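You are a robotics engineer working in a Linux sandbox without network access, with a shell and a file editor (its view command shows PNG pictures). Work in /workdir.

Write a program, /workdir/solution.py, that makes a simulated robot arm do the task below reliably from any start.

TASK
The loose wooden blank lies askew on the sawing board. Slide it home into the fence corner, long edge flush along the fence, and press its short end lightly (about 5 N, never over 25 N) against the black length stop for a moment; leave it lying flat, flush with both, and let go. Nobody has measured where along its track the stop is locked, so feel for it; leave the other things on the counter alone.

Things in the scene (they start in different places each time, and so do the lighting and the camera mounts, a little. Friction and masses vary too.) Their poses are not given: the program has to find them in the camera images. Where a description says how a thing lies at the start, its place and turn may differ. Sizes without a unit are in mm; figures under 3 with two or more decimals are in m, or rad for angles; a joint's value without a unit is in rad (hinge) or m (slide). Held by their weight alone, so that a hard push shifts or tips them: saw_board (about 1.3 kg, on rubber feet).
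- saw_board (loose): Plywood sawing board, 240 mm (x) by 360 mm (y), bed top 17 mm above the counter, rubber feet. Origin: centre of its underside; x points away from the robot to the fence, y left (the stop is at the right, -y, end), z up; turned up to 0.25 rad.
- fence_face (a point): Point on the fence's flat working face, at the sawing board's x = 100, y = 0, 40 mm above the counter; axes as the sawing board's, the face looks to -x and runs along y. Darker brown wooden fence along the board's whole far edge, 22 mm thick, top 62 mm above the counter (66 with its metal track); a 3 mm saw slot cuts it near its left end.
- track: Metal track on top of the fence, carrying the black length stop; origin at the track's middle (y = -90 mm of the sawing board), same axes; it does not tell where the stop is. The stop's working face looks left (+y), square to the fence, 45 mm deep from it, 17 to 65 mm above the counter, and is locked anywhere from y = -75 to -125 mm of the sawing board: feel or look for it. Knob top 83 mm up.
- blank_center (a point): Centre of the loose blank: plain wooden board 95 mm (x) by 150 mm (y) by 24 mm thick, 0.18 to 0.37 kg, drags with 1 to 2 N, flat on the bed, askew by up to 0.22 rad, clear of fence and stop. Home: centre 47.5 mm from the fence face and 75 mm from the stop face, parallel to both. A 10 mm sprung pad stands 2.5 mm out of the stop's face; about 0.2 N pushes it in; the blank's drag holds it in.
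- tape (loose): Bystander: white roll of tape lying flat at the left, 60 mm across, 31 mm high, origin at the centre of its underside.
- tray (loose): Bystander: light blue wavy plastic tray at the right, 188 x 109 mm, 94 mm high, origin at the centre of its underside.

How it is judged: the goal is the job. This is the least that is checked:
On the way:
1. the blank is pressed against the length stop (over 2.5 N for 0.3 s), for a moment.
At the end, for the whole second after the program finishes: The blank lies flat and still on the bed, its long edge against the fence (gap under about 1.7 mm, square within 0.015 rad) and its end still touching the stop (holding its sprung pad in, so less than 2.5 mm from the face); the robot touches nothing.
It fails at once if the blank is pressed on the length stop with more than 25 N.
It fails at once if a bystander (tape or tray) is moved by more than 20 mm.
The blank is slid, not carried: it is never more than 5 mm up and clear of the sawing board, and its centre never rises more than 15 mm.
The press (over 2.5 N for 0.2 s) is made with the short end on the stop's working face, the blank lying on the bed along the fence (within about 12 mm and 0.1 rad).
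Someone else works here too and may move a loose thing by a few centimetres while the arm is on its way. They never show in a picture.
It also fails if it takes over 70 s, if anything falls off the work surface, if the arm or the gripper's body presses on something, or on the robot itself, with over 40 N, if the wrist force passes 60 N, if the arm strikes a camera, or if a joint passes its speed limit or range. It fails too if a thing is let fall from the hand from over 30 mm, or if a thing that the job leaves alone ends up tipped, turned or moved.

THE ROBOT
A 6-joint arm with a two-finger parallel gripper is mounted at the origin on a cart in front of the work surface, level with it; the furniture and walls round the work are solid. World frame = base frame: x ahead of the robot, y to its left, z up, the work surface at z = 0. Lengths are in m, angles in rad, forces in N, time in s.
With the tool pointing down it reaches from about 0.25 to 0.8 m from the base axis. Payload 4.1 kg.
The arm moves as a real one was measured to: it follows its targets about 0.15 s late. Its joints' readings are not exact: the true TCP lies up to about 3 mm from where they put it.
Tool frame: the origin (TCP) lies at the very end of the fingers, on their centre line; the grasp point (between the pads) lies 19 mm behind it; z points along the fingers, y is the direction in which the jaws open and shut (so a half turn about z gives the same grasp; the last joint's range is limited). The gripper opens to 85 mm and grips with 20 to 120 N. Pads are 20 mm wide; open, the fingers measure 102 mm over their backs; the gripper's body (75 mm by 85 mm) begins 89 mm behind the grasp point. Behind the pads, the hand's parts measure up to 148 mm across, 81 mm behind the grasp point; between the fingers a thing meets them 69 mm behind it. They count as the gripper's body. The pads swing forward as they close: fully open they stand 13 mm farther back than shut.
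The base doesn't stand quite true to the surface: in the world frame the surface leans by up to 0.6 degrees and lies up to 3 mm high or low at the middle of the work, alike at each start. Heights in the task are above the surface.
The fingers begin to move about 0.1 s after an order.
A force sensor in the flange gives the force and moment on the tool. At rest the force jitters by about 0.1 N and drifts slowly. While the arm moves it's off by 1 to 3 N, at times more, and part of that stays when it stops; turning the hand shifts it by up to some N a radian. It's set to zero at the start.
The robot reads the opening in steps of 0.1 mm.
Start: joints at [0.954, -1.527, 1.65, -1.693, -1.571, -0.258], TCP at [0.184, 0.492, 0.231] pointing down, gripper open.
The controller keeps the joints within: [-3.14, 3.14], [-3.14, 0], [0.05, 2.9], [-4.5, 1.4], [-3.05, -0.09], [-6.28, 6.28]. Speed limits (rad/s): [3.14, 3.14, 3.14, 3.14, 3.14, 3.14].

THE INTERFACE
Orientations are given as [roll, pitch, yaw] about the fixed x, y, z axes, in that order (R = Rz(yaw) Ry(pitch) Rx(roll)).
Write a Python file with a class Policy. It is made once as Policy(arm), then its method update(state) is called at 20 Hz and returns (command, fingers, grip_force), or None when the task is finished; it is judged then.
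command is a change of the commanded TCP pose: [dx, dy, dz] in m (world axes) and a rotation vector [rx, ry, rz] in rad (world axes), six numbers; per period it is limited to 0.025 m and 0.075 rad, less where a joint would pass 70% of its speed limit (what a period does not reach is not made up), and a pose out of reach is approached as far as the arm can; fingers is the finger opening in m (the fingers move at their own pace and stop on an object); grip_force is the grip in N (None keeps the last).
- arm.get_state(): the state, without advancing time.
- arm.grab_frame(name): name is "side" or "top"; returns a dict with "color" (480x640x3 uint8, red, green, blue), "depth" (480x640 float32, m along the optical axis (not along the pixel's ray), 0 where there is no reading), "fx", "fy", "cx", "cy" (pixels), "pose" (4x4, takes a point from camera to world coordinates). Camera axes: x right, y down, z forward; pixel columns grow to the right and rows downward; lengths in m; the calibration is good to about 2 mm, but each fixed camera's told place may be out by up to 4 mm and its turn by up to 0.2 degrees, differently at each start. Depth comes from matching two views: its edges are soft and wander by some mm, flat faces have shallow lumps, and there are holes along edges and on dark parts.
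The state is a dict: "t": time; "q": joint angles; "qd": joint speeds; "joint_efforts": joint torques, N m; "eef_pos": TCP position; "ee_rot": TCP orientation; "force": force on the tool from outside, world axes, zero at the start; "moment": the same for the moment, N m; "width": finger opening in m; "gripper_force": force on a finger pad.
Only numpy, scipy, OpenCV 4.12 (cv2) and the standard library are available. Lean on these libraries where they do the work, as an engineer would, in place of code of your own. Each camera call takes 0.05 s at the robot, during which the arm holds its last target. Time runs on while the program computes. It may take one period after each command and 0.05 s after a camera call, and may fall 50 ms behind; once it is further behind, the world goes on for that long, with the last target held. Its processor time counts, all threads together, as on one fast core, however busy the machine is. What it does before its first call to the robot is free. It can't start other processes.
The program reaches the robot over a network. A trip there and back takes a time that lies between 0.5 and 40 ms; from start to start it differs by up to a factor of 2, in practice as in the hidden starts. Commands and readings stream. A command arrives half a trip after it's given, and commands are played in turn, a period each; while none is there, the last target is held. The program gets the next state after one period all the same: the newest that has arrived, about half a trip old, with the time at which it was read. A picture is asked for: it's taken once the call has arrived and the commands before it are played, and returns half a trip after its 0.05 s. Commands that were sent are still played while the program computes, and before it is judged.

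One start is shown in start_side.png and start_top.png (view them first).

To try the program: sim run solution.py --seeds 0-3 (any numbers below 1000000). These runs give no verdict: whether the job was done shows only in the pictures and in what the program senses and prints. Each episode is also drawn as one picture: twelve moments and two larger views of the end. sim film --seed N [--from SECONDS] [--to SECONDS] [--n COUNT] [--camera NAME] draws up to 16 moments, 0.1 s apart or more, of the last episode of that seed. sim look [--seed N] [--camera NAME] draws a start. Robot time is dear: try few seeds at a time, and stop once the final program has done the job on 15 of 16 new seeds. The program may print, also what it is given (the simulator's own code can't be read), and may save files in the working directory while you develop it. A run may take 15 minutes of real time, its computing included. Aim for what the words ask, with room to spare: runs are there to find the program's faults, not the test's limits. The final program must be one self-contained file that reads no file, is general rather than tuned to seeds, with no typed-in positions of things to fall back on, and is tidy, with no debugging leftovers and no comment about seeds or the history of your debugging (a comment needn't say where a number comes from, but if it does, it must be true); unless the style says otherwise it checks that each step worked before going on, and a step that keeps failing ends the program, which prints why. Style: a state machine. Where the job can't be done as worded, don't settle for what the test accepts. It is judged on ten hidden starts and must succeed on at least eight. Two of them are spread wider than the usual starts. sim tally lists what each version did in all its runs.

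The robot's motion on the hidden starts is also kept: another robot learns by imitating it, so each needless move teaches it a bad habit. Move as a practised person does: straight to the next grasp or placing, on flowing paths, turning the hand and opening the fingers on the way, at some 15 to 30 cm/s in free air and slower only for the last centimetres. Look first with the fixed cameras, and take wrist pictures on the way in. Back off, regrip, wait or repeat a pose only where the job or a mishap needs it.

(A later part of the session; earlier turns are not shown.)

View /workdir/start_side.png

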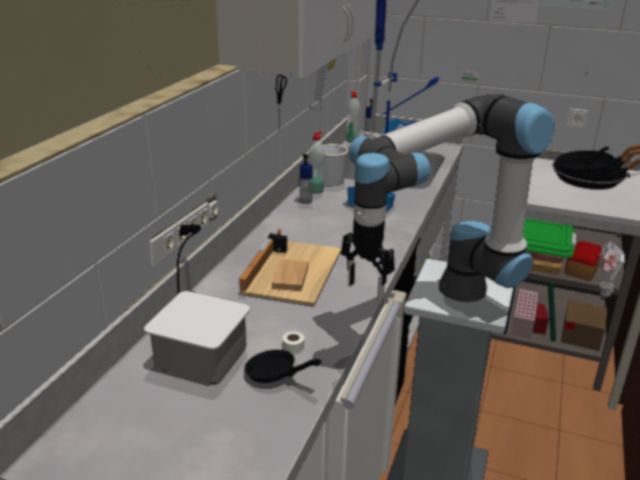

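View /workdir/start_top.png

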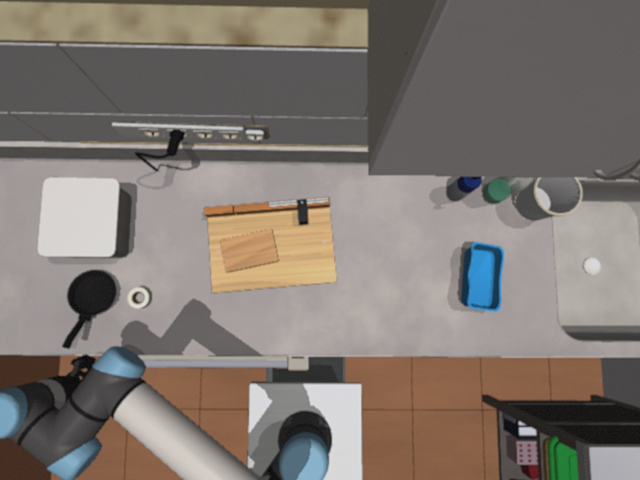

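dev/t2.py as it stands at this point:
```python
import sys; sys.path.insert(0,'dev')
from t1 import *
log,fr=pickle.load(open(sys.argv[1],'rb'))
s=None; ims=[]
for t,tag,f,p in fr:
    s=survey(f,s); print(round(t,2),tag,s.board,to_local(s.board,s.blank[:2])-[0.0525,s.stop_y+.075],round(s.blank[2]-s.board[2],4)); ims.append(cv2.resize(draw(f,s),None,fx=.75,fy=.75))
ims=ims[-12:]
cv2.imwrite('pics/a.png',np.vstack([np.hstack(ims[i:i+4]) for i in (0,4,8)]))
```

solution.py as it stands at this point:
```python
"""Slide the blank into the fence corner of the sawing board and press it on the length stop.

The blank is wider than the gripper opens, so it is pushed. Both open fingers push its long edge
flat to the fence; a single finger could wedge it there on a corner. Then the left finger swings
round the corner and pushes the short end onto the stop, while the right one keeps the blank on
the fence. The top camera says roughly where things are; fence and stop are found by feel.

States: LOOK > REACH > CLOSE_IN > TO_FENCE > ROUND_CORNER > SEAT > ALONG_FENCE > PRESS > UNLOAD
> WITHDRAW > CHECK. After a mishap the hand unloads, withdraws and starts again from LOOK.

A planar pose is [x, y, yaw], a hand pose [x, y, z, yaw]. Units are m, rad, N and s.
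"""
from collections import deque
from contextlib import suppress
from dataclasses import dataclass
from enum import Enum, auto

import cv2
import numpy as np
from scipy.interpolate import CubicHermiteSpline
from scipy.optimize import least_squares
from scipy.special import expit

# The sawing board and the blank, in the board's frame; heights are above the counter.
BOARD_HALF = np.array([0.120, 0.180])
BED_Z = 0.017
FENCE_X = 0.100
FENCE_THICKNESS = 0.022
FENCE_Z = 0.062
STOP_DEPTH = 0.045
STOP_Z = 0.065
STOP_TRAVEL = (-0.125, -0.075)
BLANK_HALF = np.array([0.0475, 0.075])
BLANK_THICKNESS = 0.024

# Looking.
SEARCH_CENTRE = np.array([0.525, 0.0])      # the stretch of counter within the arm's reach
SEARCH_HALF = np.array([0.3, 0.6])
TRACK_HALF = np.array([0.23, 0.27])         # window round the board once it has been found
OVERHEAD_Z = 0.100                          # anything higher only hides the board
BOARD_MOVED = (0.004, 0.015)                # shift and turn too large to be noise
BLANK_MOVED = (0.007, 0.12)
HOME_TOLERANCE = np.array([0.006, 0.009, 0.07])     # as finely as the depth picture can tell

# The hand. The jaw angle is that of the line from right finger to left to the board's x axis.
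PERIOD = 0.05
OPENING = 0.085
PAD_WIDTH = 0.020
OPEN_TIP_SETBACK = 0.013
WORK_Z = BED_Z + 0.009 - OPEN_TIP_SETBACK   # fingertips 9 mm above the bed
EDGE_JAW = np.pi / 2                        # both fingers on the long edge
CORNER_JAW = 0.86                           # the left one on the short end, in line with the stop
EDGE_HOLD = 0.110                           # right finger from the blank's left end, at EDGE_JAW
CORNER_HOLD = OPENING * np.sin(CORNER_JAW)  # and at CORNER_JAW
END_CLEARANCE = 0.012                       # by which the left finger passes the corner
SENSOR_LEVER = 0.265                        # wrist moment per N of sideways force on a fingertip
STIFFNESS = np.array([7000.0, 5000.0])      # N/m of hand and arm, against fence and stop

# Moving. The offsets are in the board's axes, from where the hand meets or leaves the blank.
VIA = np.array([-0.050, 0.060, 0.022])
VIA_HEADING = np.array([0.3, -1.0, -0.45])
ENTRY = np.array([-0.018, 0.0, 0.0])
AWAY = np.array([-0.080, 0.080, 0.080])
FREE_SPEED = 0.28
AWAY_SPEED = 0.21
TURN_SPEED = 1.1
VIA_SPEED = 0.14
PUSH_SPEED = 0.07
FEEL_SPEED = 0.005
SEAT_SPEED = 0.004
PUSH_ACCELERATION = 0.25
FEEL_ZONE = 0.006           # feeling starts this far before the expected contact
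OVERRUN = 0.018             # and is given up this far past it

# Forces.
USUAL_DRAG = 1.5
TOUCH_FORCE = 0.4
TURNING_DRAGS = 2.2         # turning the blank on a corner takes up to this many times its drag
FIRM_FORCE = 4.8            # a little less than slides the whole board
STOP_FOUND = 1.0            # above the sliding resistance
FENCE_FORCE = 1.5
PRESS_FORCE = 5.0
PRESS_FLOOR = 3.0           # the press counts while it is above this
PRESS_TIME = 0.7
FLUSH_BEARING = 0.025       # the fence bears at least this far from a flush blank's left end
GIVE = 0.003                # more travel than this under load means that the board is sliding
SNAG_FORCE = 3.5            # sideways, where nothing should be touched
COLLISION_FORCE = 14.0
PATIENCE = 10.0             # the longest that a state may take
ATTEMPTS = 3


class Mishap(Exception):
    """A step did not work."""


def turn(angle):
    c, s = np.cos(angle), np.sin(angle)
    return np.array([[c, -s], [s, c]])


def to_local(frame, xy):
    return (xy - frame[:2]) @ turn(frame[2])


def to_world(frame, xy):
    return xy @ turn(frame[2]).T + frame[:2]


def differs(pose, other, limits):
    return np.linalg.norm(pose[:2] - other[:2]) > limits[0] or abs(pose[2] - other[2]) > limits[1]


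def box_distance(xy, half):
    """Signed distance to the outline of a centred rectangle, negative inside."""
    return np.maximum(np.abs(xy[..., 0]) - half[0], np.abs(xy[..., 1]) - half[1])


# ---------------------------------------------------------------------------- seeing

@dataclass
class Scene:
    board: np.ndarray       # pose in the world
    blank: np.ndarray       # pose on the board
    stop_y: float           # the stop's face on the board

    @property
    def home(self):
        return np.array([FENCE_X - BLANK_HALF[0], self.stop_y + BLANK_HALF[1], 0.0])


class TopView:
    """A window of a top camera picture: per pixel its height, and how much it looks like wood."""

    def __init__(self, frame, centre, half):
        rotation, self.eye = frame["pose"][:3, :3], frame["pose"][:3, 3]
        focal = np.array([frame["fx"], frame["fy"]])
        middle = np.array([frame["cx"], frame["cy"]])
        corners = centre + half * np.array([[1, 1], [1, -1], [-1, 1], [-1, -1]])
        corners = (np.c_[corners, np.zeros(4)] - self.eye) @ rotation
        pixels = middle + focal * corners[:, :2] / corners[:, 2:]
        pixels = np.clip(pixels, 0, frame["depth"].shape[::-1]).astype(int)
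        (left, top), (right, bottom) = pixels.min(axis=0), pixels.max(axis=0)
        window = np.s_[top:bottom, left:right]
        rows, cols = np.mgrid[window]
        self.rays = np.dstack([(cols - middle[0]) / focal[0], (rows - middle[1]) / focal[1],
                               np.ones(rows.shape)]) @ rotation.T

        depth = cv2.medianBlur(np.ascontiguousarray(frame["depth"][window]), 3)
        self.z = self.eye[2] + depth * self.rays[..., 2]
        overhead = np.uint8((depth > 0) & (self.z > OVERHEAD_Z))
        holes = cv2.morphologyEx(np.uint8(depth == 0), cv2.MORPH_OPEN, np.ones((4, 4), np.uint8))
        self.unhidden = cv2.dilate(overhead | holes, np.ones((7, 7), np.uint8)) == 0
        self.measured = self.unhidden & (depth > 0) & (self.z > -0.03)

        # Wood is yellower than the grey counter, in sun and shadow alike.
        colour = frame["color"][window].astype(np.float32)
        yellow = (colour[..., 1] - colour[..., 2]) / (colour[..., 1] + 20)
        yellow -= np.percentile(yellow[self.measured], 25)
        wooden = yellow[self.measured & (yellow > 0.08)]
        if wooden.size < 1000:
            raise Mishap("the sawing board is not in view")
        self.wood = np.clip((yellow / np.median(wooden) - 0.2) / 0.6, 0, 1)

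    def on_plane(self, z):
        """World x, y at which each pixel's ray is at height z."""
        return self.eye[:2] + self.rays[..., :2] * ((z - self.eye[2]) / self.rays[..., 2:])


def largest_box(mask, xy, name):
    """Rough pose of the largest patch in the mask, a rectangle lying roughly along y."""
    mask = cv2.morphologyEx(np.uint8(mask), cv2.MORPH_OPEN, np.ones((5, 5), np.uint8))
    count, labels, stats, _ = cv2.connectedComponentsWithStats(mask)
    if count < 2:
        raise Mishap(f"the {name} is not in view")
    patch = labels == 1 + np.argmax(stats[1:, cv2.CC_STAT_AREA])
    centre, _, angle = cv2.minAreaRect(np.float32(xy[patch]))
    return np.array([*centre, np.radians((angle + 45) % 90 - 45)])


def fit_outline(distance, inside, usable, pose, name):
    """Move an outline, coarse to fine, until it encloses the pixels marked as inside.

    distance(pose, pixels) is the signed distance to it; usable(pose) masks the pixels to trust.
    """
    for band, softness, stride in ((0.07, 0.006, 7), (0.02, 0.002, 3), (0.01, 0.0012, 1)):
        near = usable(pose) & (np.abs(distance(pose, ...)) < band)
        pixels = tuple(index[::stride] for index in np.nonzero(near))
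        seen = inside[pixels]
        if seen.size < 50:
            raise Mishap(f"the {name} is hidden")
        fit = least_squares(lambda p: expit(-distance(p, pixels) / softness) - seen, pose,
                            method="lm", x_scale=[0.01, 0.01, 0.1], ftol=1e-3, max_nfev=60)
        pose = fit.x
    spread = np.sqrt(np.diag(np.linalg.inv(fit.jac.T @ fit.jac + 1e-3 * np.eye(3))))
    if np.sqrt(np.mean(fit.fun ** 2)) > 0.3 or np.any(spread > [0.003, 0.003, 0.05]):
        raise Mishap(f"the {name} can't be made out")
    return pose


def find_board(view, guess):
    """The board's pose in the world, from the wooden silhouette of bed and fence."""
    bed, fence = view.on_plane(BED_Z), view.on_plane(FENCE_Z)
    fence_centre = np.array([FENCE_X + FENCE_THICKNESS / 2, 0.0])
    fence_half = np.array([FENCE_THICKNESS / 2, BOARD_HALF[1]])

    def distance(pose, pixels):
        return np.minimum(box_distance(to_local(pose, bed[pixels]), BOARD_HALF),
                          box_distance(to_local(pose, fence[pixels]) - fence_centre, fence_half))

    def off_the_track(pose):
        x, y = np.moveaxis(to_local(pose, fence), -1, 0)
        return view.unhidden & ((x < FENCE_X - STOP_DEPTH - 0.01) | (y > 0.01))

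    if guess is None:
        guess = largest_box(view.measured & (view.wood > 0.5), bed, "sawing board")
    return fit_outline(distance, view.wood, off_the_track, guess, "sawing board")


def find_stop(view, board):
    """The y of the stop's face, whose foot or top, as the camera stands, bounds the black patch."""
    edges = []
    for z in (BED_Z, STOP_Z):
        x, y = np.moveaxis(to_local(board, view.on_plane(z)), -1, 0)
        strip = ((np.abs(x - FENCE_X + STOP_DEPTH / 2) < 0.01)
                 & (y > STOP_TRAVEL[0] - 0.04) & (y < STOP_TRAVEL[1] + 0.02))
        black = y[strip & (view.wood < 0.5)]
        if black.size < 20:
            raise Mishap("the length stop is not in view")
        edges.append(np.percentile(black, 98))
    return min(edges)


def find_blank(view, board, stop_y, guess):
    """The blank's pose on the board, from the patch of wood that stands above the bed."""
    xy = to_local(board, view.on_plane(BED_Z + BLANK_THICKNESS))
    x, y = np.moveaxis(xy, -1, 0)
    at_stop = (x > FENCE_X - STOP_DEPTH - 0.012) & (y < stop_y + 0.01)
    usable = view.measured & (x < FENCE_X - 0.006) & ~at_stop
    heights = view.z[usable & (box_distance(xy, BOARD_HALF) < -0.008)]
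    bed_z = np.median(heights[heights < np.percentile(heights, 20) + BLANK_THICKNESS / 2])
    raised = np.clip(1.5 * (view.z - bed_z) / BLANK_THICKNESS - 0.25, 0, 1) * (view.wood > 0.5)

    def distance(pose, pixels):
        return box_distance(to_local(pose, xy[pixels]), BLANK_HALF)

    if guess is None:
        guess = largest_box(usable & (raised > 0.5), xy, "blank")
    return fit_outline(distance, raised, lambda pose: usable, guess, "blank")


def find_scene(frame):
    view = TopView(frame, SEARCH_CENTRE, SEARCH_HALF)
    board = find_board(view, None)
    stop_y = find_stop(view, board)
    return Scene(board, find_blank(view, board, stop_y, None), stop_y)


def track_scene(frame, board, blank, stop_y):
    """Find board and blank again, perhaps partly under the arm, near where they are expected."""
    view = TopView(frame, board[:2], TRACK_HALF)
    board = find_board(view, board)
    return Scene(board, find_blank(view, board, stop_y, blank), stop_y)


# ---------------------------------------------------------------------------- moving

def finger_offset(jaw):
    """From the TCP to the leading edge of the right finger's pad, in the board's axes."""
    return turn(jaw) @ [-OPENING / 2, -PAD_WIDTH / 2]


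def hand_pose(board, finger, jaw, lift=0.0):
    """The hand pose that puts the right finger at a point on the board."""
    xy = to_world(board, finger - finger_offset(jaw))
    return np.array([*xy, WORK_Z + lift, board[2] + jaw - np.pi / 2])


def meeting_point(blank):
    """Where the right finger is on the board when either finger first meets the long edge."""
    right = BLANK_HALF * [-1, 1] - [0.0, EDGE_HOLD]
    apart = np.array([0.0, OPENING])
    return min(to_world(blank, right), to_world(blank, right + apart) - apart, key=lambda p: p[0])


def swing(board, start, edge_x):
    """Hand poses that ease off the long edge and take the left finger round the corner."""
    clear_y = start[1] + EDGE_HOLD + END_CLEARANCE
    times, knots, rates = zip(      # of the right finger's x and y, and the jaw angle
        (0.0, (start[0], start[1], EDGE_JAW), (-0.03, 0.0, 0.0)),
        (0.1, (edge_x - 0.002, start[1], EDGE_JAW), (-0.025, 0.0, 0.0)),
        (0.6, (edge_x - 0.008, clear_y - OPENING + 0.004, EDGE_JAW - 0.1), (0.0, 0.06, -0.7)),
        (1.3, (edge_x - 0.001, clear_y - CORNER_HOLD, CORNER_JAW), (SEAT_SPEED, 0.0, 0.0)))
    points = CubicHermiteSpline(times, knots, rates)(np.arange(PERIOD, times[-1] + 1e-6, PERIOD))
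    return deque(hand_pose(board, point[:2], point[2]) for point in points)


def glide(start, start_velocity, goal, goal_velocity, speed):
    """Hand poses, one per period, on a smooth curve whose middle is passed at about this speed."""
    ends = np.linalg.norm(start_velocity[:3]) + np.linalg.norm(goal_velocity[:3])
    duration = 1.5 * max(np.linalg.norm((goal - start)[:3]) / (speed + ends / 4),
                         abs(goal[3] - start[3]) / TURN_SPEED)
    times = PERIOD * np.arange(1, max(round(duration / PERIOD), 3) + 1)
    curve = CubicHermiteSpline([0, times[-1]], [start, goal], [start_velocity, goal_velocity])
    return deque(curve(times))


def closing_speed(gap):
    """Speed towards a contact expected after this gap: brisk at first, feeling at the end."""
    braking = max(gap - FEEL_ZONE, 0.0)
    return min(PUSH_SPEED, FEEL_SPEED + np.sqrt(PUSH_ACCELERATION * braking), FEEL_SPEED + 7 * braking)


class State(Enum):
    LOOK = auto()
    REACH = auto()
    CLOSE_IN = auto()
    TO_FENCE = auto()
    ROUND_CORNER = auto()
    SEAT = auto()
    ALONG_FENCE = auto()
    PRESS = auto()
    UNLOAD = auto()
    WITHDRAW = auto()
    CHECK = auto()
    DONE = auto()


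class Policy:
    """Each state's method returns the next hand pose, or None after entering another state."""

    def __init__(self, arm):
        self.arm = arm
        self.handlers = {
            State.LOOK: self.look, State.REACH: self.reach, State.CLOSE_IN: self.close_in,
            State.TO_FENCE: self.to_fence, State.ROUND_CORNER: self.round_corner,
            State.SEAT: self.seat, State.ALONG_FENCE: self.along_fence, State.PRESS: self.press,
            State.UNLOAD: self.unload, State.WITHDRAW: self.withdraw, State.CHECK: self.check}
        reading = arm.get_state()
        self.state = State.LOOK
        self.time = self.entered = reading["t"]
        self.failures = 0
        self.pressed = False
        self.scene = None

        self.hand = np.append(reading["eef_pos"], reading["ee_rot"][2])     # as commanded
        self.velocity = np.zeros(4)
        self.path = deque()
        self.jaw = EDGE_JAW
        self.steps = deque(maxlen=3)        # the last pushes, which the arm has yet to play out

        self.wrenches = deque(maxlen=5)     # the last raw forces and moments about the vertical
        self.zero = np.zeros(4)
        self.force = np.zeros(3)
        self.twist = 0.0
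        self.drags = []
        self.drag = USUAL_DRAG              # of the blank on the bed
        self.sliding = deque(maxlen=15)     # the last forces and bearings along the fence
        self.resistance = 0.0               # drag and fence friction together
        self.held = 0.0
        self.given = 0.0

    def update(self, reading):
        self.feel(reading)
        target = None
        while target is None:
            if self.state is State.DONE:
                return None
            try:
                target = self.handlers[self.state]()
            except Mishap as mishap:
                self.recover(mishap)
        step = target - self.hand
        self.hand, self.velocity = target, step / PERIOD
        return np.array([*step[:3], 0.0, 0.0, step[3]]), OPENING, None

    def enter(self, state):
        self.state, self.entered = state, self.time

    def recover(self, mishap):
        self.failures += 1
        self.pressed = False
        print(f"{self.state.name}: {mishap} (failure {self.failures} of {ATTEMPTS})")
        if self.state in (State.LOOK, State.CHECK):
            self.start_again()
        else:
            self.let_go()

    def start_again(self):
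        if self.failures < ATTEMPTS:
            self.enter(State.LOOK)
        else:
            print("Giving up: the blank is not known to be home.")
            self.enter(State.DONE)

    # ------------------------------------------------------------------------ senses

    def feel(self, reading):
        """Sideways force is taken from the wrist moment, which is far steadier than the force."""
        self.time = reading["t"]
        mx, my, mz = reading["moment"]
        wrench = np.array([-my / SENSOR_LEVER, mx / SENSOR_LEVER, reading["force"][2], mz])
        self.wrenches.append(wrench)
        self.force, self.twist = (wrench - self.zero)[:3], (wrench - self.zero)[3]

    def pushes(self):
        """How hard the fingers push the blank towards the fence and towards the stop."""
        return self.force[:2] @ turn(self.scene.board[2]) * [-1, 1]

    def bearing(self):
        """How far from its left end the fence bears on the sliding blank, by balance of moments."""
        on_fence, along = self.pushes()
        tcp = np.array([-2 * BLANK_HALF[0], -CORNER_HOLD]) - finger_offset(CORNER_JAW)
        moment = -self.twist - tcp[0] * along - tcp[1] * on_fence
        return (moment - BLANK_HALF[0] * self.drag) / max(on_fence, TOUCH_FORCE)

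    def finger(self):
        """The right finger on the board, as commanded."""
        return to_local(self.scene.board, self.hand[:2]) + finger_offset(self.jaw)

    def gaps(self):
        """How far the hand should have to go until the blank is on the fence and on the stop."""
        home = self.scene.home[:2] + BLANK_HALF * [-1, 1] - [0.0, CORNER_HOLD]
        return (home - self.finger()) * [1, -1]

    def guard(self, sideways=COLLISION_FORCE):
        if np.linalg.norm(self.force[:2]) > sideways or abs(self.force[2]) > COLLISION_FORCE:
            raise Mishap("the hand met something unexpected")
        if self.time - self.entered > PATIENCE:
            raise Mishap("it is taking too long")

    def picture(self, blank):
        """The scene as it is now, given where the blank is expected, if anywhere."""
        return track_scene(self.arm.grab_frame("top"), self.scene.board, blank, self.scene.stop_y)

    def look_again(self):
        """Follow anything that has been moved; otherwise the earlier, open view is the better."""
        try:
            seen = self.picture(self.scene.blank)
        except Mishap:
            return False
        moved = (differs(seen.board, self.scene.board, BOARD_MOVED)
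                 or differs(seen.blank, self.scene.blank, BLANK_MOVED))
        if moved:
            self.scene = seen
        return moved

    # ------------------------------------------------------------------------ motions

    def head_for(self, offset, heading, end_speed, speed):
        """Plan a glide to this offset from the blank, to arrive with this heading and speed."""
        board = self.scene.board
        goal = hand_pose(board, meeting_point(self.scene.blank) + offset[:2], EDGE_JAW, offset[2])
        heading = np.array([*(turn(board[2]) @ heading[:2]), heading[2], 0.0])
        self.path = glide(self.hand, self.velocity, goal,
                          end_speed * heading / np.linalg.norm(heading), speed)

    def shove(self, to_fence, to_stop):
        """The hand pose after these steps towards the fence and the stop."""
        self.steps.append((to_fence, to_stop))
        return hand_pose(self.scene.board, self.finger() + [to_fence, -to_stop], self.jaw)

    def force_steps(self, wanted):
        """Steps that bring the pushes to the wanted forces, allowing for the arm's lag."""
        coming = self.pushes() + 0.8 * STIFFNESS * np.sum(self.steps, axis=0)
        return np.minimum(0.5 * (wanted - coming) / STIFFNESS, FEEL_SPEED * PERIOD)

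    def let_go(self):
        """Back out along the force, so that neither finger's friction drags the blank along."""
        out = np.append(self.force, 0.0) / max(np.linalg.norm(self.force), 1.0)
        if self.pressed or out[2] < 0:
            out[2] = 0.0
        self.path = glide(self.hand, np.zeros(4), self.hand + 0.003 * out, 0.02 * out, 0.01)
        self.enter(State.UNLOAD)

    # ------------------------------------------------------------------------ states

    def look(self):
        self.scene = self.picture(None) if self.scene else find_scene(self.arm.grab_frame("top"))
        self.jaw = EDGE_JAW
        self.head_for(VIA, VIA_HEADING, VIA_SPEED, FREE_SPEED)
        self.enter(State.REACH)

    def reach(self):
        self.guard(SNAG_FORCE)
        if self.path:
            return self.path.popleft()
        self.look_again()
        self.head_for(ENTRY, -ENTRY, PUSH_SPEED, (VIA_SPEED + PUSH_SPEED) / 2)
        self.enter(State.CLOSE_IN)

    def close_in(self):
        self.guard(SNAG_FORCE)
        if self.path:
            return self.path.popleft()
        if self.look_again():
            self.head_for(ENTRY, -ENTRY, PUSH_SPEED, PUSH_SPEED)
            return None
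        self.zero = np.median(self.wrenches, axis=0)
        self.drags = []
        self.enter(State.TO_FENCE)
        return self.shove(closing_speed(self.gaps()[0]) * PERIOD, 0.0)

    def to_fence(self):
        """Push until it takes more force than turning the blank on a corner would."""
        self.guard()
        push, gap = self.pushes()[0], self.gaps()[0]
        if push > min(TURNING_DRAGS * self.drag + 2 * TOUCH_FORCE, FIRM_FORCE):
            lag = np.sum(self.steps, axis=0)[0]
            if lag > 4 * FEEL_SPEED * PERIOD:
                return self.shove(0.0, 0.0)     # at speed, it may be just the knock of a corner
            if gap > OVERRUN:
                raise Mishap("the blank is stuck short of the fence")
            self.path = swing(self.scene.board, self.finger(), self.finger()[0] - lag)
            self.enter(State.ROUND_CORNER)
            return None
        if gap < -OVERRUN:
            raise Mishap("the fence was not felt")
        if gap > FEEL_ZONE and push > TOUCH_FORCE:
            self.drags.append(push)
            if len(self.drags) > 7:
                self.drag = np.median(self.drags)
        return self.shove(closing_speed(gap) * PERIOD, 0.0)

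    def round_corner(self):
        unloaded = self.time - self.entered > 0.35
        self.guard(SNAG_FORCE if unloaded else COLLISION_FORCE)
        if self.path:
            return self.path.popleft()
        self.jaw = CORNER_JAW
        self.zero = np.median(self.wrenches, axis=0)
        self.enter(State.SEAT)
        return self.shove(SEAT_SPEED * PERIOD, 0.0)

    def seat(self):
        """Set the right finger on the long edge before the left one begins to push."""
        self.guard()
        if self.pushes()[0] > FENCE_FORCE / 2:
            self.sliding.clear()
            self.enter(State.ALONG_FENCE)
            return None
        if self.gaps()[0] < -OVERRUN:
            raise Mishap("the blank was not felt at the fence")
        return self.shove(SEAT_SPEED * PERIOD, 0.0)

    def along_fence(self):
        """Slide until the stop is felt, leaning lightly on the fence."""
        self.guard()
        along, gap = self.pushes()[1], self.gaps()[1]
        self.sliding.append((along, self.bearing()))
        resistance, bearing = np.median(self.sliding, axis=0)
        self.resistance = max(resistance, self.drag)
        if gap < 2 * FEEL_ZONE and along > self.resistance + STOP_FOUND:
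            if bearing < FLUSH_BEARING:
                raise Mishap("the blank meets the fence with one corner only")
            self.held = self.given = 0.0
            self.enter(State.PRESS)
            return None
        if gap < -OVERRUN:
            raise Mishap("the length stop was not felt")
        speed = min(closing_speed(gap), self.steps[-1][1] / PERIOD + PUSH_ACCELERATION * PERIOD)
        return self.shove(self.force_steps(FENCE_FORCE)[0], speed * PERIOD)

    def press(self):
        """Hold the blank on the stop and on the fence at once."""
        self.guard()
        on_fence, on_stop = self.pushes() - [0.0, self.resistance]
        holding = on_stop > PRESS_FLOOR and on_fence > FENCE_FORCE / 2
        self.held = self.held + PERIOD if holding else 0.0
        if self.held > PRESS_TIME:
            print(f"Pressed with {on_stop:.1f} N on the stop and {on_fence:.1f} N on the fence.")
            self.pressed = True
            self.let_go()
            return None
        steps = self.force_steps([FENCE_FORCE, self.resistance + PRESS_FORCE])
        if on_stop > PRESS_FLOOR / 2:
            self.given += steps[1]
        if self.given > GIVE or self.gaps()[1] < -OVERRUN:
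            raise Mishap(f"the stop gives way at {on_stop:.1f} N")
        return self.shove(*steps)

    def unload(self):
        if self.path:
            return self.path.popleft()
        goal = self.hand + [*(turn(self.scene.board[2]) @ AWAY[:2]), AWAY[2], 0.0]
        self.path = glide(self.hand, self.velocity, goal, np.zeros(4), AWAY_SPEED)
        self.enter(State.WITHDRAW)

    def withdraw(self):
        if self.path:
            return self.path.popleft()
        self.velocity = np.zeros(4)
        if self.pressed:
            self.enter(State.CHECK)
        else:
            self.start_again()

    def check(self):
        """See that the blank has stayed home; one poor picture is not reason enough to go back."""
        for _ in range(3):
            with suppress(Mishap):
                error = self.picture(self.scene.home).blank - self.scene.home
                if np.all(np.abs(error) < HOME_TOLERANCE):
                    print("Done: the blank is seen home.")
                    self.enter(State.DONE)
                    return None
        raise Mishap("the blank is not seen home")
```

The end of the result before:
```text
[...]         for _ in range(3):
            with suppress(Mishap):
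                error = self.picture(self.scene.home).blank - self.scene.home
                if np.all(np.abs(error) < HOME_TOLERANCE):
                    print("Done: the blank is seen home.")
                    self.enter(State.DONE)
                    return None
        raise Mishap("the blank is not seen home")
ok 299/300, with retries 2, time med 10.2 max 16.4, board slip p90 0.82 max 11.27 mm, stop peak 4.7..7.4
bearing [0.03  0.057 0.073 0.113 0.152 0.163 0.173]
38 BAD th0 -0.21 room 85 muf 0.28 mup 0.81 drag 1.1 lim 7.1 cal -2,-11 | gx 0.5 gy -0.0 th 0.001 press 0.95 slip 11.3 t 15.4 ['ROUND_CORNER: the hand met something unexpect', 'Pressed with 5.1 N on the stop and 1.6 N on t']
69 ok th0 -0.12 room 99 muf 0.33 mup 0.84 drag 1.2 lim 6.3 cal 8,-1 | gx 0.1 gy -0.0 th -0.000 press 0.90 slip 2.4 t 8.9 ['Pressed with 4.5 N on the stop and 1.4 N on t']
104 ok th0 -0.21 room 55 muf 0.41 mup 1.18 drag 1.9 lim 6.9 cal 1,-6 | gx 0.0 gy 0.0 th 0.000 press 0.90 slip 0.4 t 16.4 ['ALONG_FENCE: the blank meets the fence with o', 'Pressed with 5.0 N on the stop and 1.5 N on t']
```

```bash
cd /workdir; python3 - <<'E'
src=open('solution.py').read()
def rep(a,b):
    global src
    assert src.count(a)==1,(a,src.count(a)); src=src.replace(a,b)
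rep("""    return min(PUSH_SPEED, FEEL_SPEED + np.sqrt(PUSH_ACCELERATION * braking), FEEL_SPEED + 7 * braking)""","""    return min(PUSH_SPEED, FEEL_SPEED + min(np.sqrt(PUSH_ACCELERATION * braking), 7 * braking))""")
rep("# turning the blank on a corner takes up to this many times its drag","# allowance for turning the blank on a corner, in multiples of its drag")
rep("# a little less than slides the whole board","# safely below the push that slides the whole board")
open('solution.py','w').write(src)
E
cat > dev/light.py <<'E'
import sys; sys.dont_write_bytecode=True; sys.path.insert(0,'.')
from solution import *
import pickle,glob
fs=[pickle.load(open(p,'rb'))[1][0][2] for p in glob.glob('data/r_*.pkl') if '576_136' not in p]
for name,g in dict(dark=[.35]*3,bright=[1.35]*3,warm=[1.1,1,.78],cool=[.85,.95,1.2],coolbright=[1.1,1.25,1.45]).items():
    E=[];bad=0
    for f in fs:
        s=find_scene(f); h=dict(f,color=np.uint8(np.clip(f['color']*np.array(g)+np.random.normal(0,1.2,f['color'].shape),0,255)))
        try: r=find_scene(h); E.append(np.abs(np.r_[r.board-s.board,r.blank-s.blank,r.stop_y-s.stop_y]))
        except Mishap as e: bad+=1
    print(name,len(fs),'failed',bad,(np.max(E,0)*1e3).round(1))
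E
OMP_NUM_THREADS=1 python3 dev/light.py; awk 'length>100{print FNR}' solution.py; sim run solution.py --seeds 100-107
```

```text
dark 13 failed 0 [0.2 0.1 1.  0.2 0.1 2.5 2.9]
bright 13 failed 0 [0.3 0.1 1.5 0.2 0.1 4.5 0.6]
warm 13 failed 0 [0.1 0.1 0.6 0.1 0.1 2.1 2.3]
cool 13 failed 0 [0.1 0.1 0.5 0.1 0.1 2.4 2.1]
coolbright 13 failed 0 [0.1 0.  0.7 0.1 0.1 4.5 0.4]
seed 100: ran (12.26 s)
  peaks (forces smoothed over 0.04 s; joint_speed as a share of its limit): {'wrist_N': 8.95, 'joint_speed': 0.35}
  printed:
    Pressed with 5.0 N on the stop and 1.6 N on the fence.
    Done: the blank is seen home.
seed 101: ran (13.97 s, 0.29 s of it while the program computed)
  peaks (forces smoothed over 0.04 s; joint_speed as a share of its limit): {'wrist_N': 8.22, 'joint_speed': 0.37}
  printed:
    Pressed with 5.1 N on the stop and 1.5 N on the fence.
    Done: the blank is seen home.
seed 102: ran (12.97 s, 0.31 s of it while the program computed)
  peaks (forces smoothed over 0.04 s; joint_speed as a share of its limit): {'wrist_N': 8.16, 'joint_speed': 0.36}
  printed:
    Pressed with 5.0 N on the stop and 1.5 N on the fence.
    Done: the blank is seen home.
seed 103: ran (14.68 s, 0.23 s of it while the program computed)
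  peaks (forces smoothed over 0.04 s; joint_speed as a share of its limit): {'wrist_N': 6.65, 'joint_speed': 0.39}
  printed:
    Pressed with 5.1 N on the stop and 1.5 N on the fence.
    Done: the blank is seen home.
seed 104: ran (14.72 s)
  peaks (forces smoothed over 0.04 s; joint_speed as a share of its limit): {'wrist_N': 7.4, 'joint_speed': 0.36}
  printed:
    Pressed with 5.0 N on the stop and 1.5 N on the fence.
    Done: the blank is seen home.
seed 105: ran (13.78 s)
  peaks (forces smoothed over 0.04 s; joint_speed as a share of its limit): {'wrist_N': 10.3, 'joint_speed': 0.36}
  printed:
    Pressed with 5.2 N on the stop and 1.6 N on the fence.
    Done: the blank is seen home.
seed 106: ran (13.57 s)
  peaks (forces smoothed over 0.04 s; joint_speed as a share of its limit): {'wrist_N': 7.93, 'joint_speed': 0.38}
  printed:
    Pressed with 5.2 N on the stop and 1.5 N on the fence.
    Done: the blank is seen home.
seed 107: ran (12.37 s)
  peaks (forces smoothed over 0.04 s; joint_speed as a share of its limit): {'wrist_N': 5.74, 'joint_speed': 0.36}
  printed:
    Pressed with 4.5 N on the stop and 1.3 N on the fence.
    Done: the blank is seen home.
seed 100 drawn, picture: /workdir/pics/film_30_100.png
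seed 101 drawn, picture: /workdir/pics/film_30_101.png
seed 102 drawn, picture: /workdir/pics/film_30_102.png
seed 103 drawn, picture: /workdir/pics/film_30_103.png
seed 104 drawn, picture: /workdir/pics/film_30_104.png
seed 105 drawn, picture: /workdir/pics/film_30_105.png
seed 106 drawn, picture: /workdir/pics/film_30_106.png
seed 107 drawn, picture: /workdir/pics/film_30_107.png
8 run
```

```bash
cd /workdir; sim run solution.py --seeds 108-115 | grep -v drawn; sim film --seed 103 --from 2 --to 13.5 --n 16 --camera side; sim film --seed 100 --from 12.1 --to 12.2 --n 1 --camera top; python3 -c "
import cv2,glob
for p in sorted(glob.glob('pics/*10[03]*')): print(p,cv2.imread(p).shape)"
```

View /workdir/pics/film_30_103.png

```text
seed 108: ran (12.74 s, 0.28 s of it while the program computed)
  peaks (forces smoothed over 0.04 s; joint_speed as a share of its limit): {'wrist_N': 9.45, 'joint_speed': 0.36}
  printed:
    Pressed with 5.2 N on the stop and 1.6 N on the fence.
    Done: the blank is seen home.
seed 109: ran (13.46 s, 0.29 s of it while the program computed)
  peaks (forces smoothed over 0.04 s; joint_speed as a share of its limit): {'wrist_N': 7.0, 'joint_speed': 0.37}
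  printed:
    Pressed with 5.0 N on the stop and 1.5 N on the fence.
    Done: the blank is seen home.
seed 110: ran (14.42 s, 0.3 s of it while the program computed)
  peaks (forces smoothed over 0.04 s; joint_speed as a share of its limit): {'wrist_N': 10.12, 'joint_speed': 0.36}
  printed:
    Pressed with 5.2 N on the stop and 1.6 N on the fence.
    Done: the blank is seen home.
seed 111: ran (12.77 s, 0.31 s of it while the program computed)
  peaks (forces smoothed over 0.04 s; joint_speed as a share of its limit): {'wrist_N': 9.71, 'joint_speed': 0.36}
  printed:
    Pressed with 5.2 N on the stop and 1.6 N on the fence.
    Done: the blank is seen home.
seed 112: ran (14.51 s)
  peaks (forces smoothed over 0.04 s; joint_speed as a share of its limit): {'wrist_N': 12.79, 'joint_speed': 0.36}
  printed:
    Pressed with 5.1 N on the stop and 1.6 N on the fence.
    Done: the blank is seen home.
seed 113: ran (12.74 s, 0.07 s of it while the program computed)
  peaks (forces smoothed over 0.04 s; joint_speed as a share of its limit): {'wrist_N': 7.32, 'joint_speed': 0.37}
  printed:
    Pressed with 5.2 N on the stop and 1.5 N on the fence.
    Done: the blank is seen home.
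seed 114: ran (14.57 s, 0.67 s of it while the program computed)
  peaks (forces smoothed over 0.04 s; joint_speed as a share of its limit): {'wrist_N': 9.82, 'joint_speed': 0.37}
  printed:
    Pressed with 5.1 N on the stop and 1.5 N on the fence.
    Done: the blank is seen home.
seed 115: ran (14.02 s, 0.5 s of it while the program computed)
  peaks (forces smoothed over 0.04 s; joint_speed as a share of its limit): {'wrist_N': 9.19, 'joint_speed': 0.37}
  printed:
    Pressed with 5.2 N on the stop and 1.6 N on the fence.
    Done: the blank is seen home.
8 run
picture: /workdir/pics/part_0_103.png
picture: /workdir/pics/part_1_100.png
pics/film_30_100.png (1125, 1200, 3)
pics/film_30_103.png (1125, 1200, 3)
pics/part_0_103.png (900, 1200, 3)
pics/part_1_100.png (450, 1200, 3)
```

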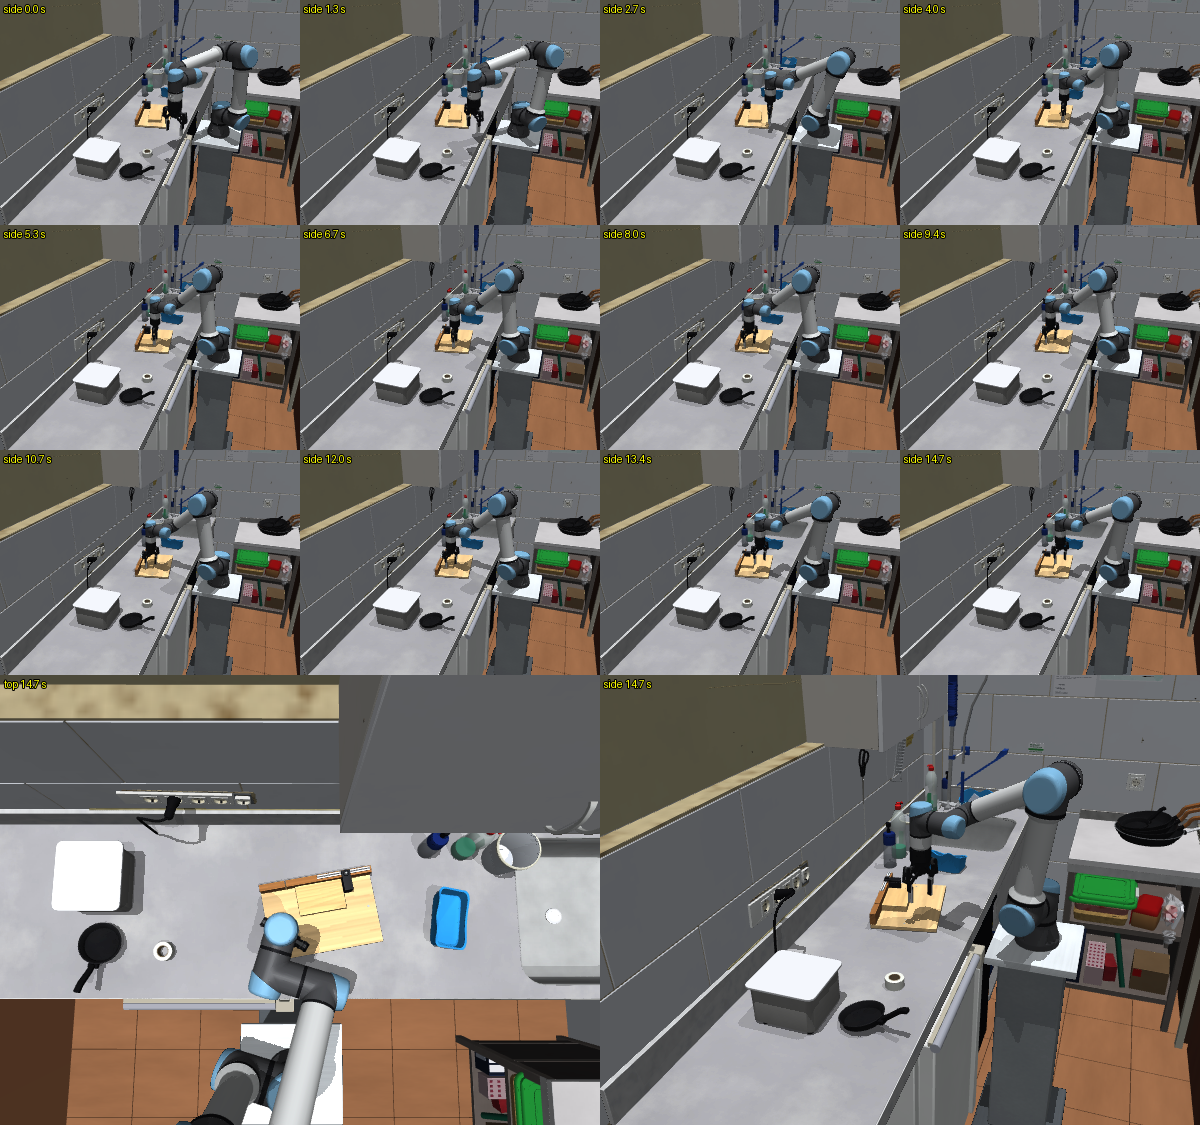

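```bash
cd /workdir; cat > dev/ends.py <<'E'
import cv2,glob,numpy as np
T=[]
for s in range(100,116):
    im=cv2.imread(glob.glob('pics/film_*_%d.png'%s)[0])[675:,:600]
    c=im.astype(float); m=((c[...,1]-c[...,0])/(c[...,1]+20)>.15)&(c[...,2]>c[...,0]); m[:140]=0; m[318:]=0
    n,l,st,_=cv2.connectedComponentsWithStats(cv2.morphologyEx(np.uint8(m),cv2.MORPH_CLOSE,np.ones((3,3))))
    v,u=np.nonzero(l==1+np.argmax(st[1:,4])); (cx,cy),_,a=cv2.minAreaRect(np.float32(np.c_[u,v])); a=(a+45)%90-45
    M=cv2.getRotationMatrix2D((cx,cy),a,4.4); M[:,2]+=[200-cx,200-cy]
    t=cv2.warpAffine(im,M,(460,290),flags=cv2.INTER_CUBIC); cv2.putText(t,str(s),(5,280),0,.7,(0,0,255),2); T.append(t)
cv2.imwrite('pics/a.png',np.vstack([np.hstack(T[i:i+4]) for i in range(0,16,4)]))
E
python3 dev/ends.py; sim tally; rm -rf __pycache__
```

View /workdir/pics/a.png

```text
version 1, dev/grab.py: 6 runs, on seeds 0-5; peak wrist force 0 N, highest fall 0 mm, largest shift of a thing to be left alone 0 mm
version 2, dev/exp1.py: 1 runs, on seeds 0; peak wrist force 21 N, highest fall 0 mm, largest shift of a thing to be left alone 0 mm
version 3, dev/logged.py: 3 runs, on seeds 0-2; peak wrist force 7 N, highest fall 0 mm, largest shift of a thing to be left alone 0 mm
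version 4, dev/logged.py: 9 runs, on seeds 1,4-11; peak wrist force 11 N, highest fall 0 mm, largest shift of a thing to be left alone 0 mm
version 5, dev/staleA.py: 1 runs, on seeds 12; peak wrist force 7 N, highest fall 0 mm, largest shift of a thing to be left alone 0 mm
version 6, dev/staleB.py: 1 runs, on seeds 13; peak wrist force 8 N, highest fall 0 mm, largest shift of a thing to be left alone 0 mm
version 7, dev/staleC.py: 1 runs, on seeds 14; peak wrist force 10 N, highest fall 0 mm, largest shift of a thing to be left alone 0 mm
version 8, solution.py as it stands: 16 runs, on seeds 100-115; peak wrist force 13 N, highest fall 0 mm, largest shift of a thing to be left alone 0 mm
```

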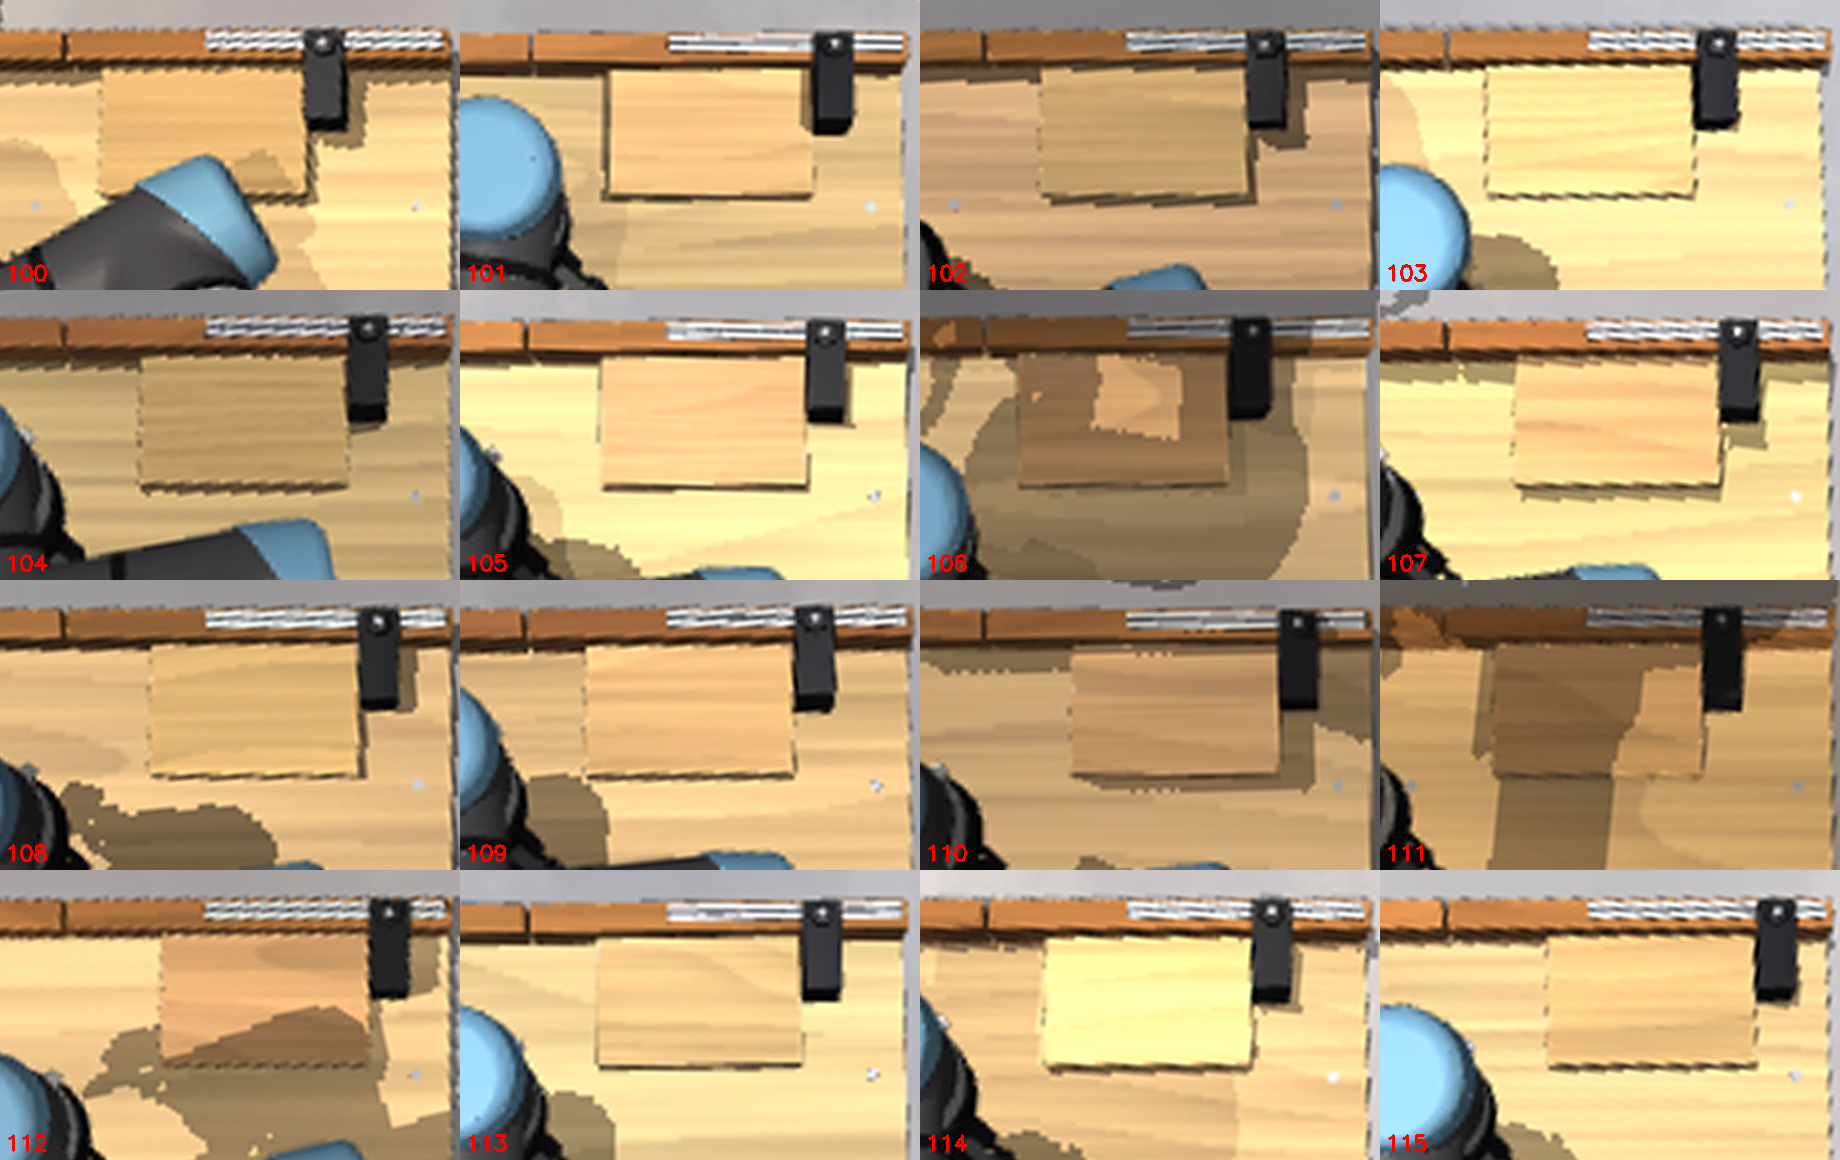

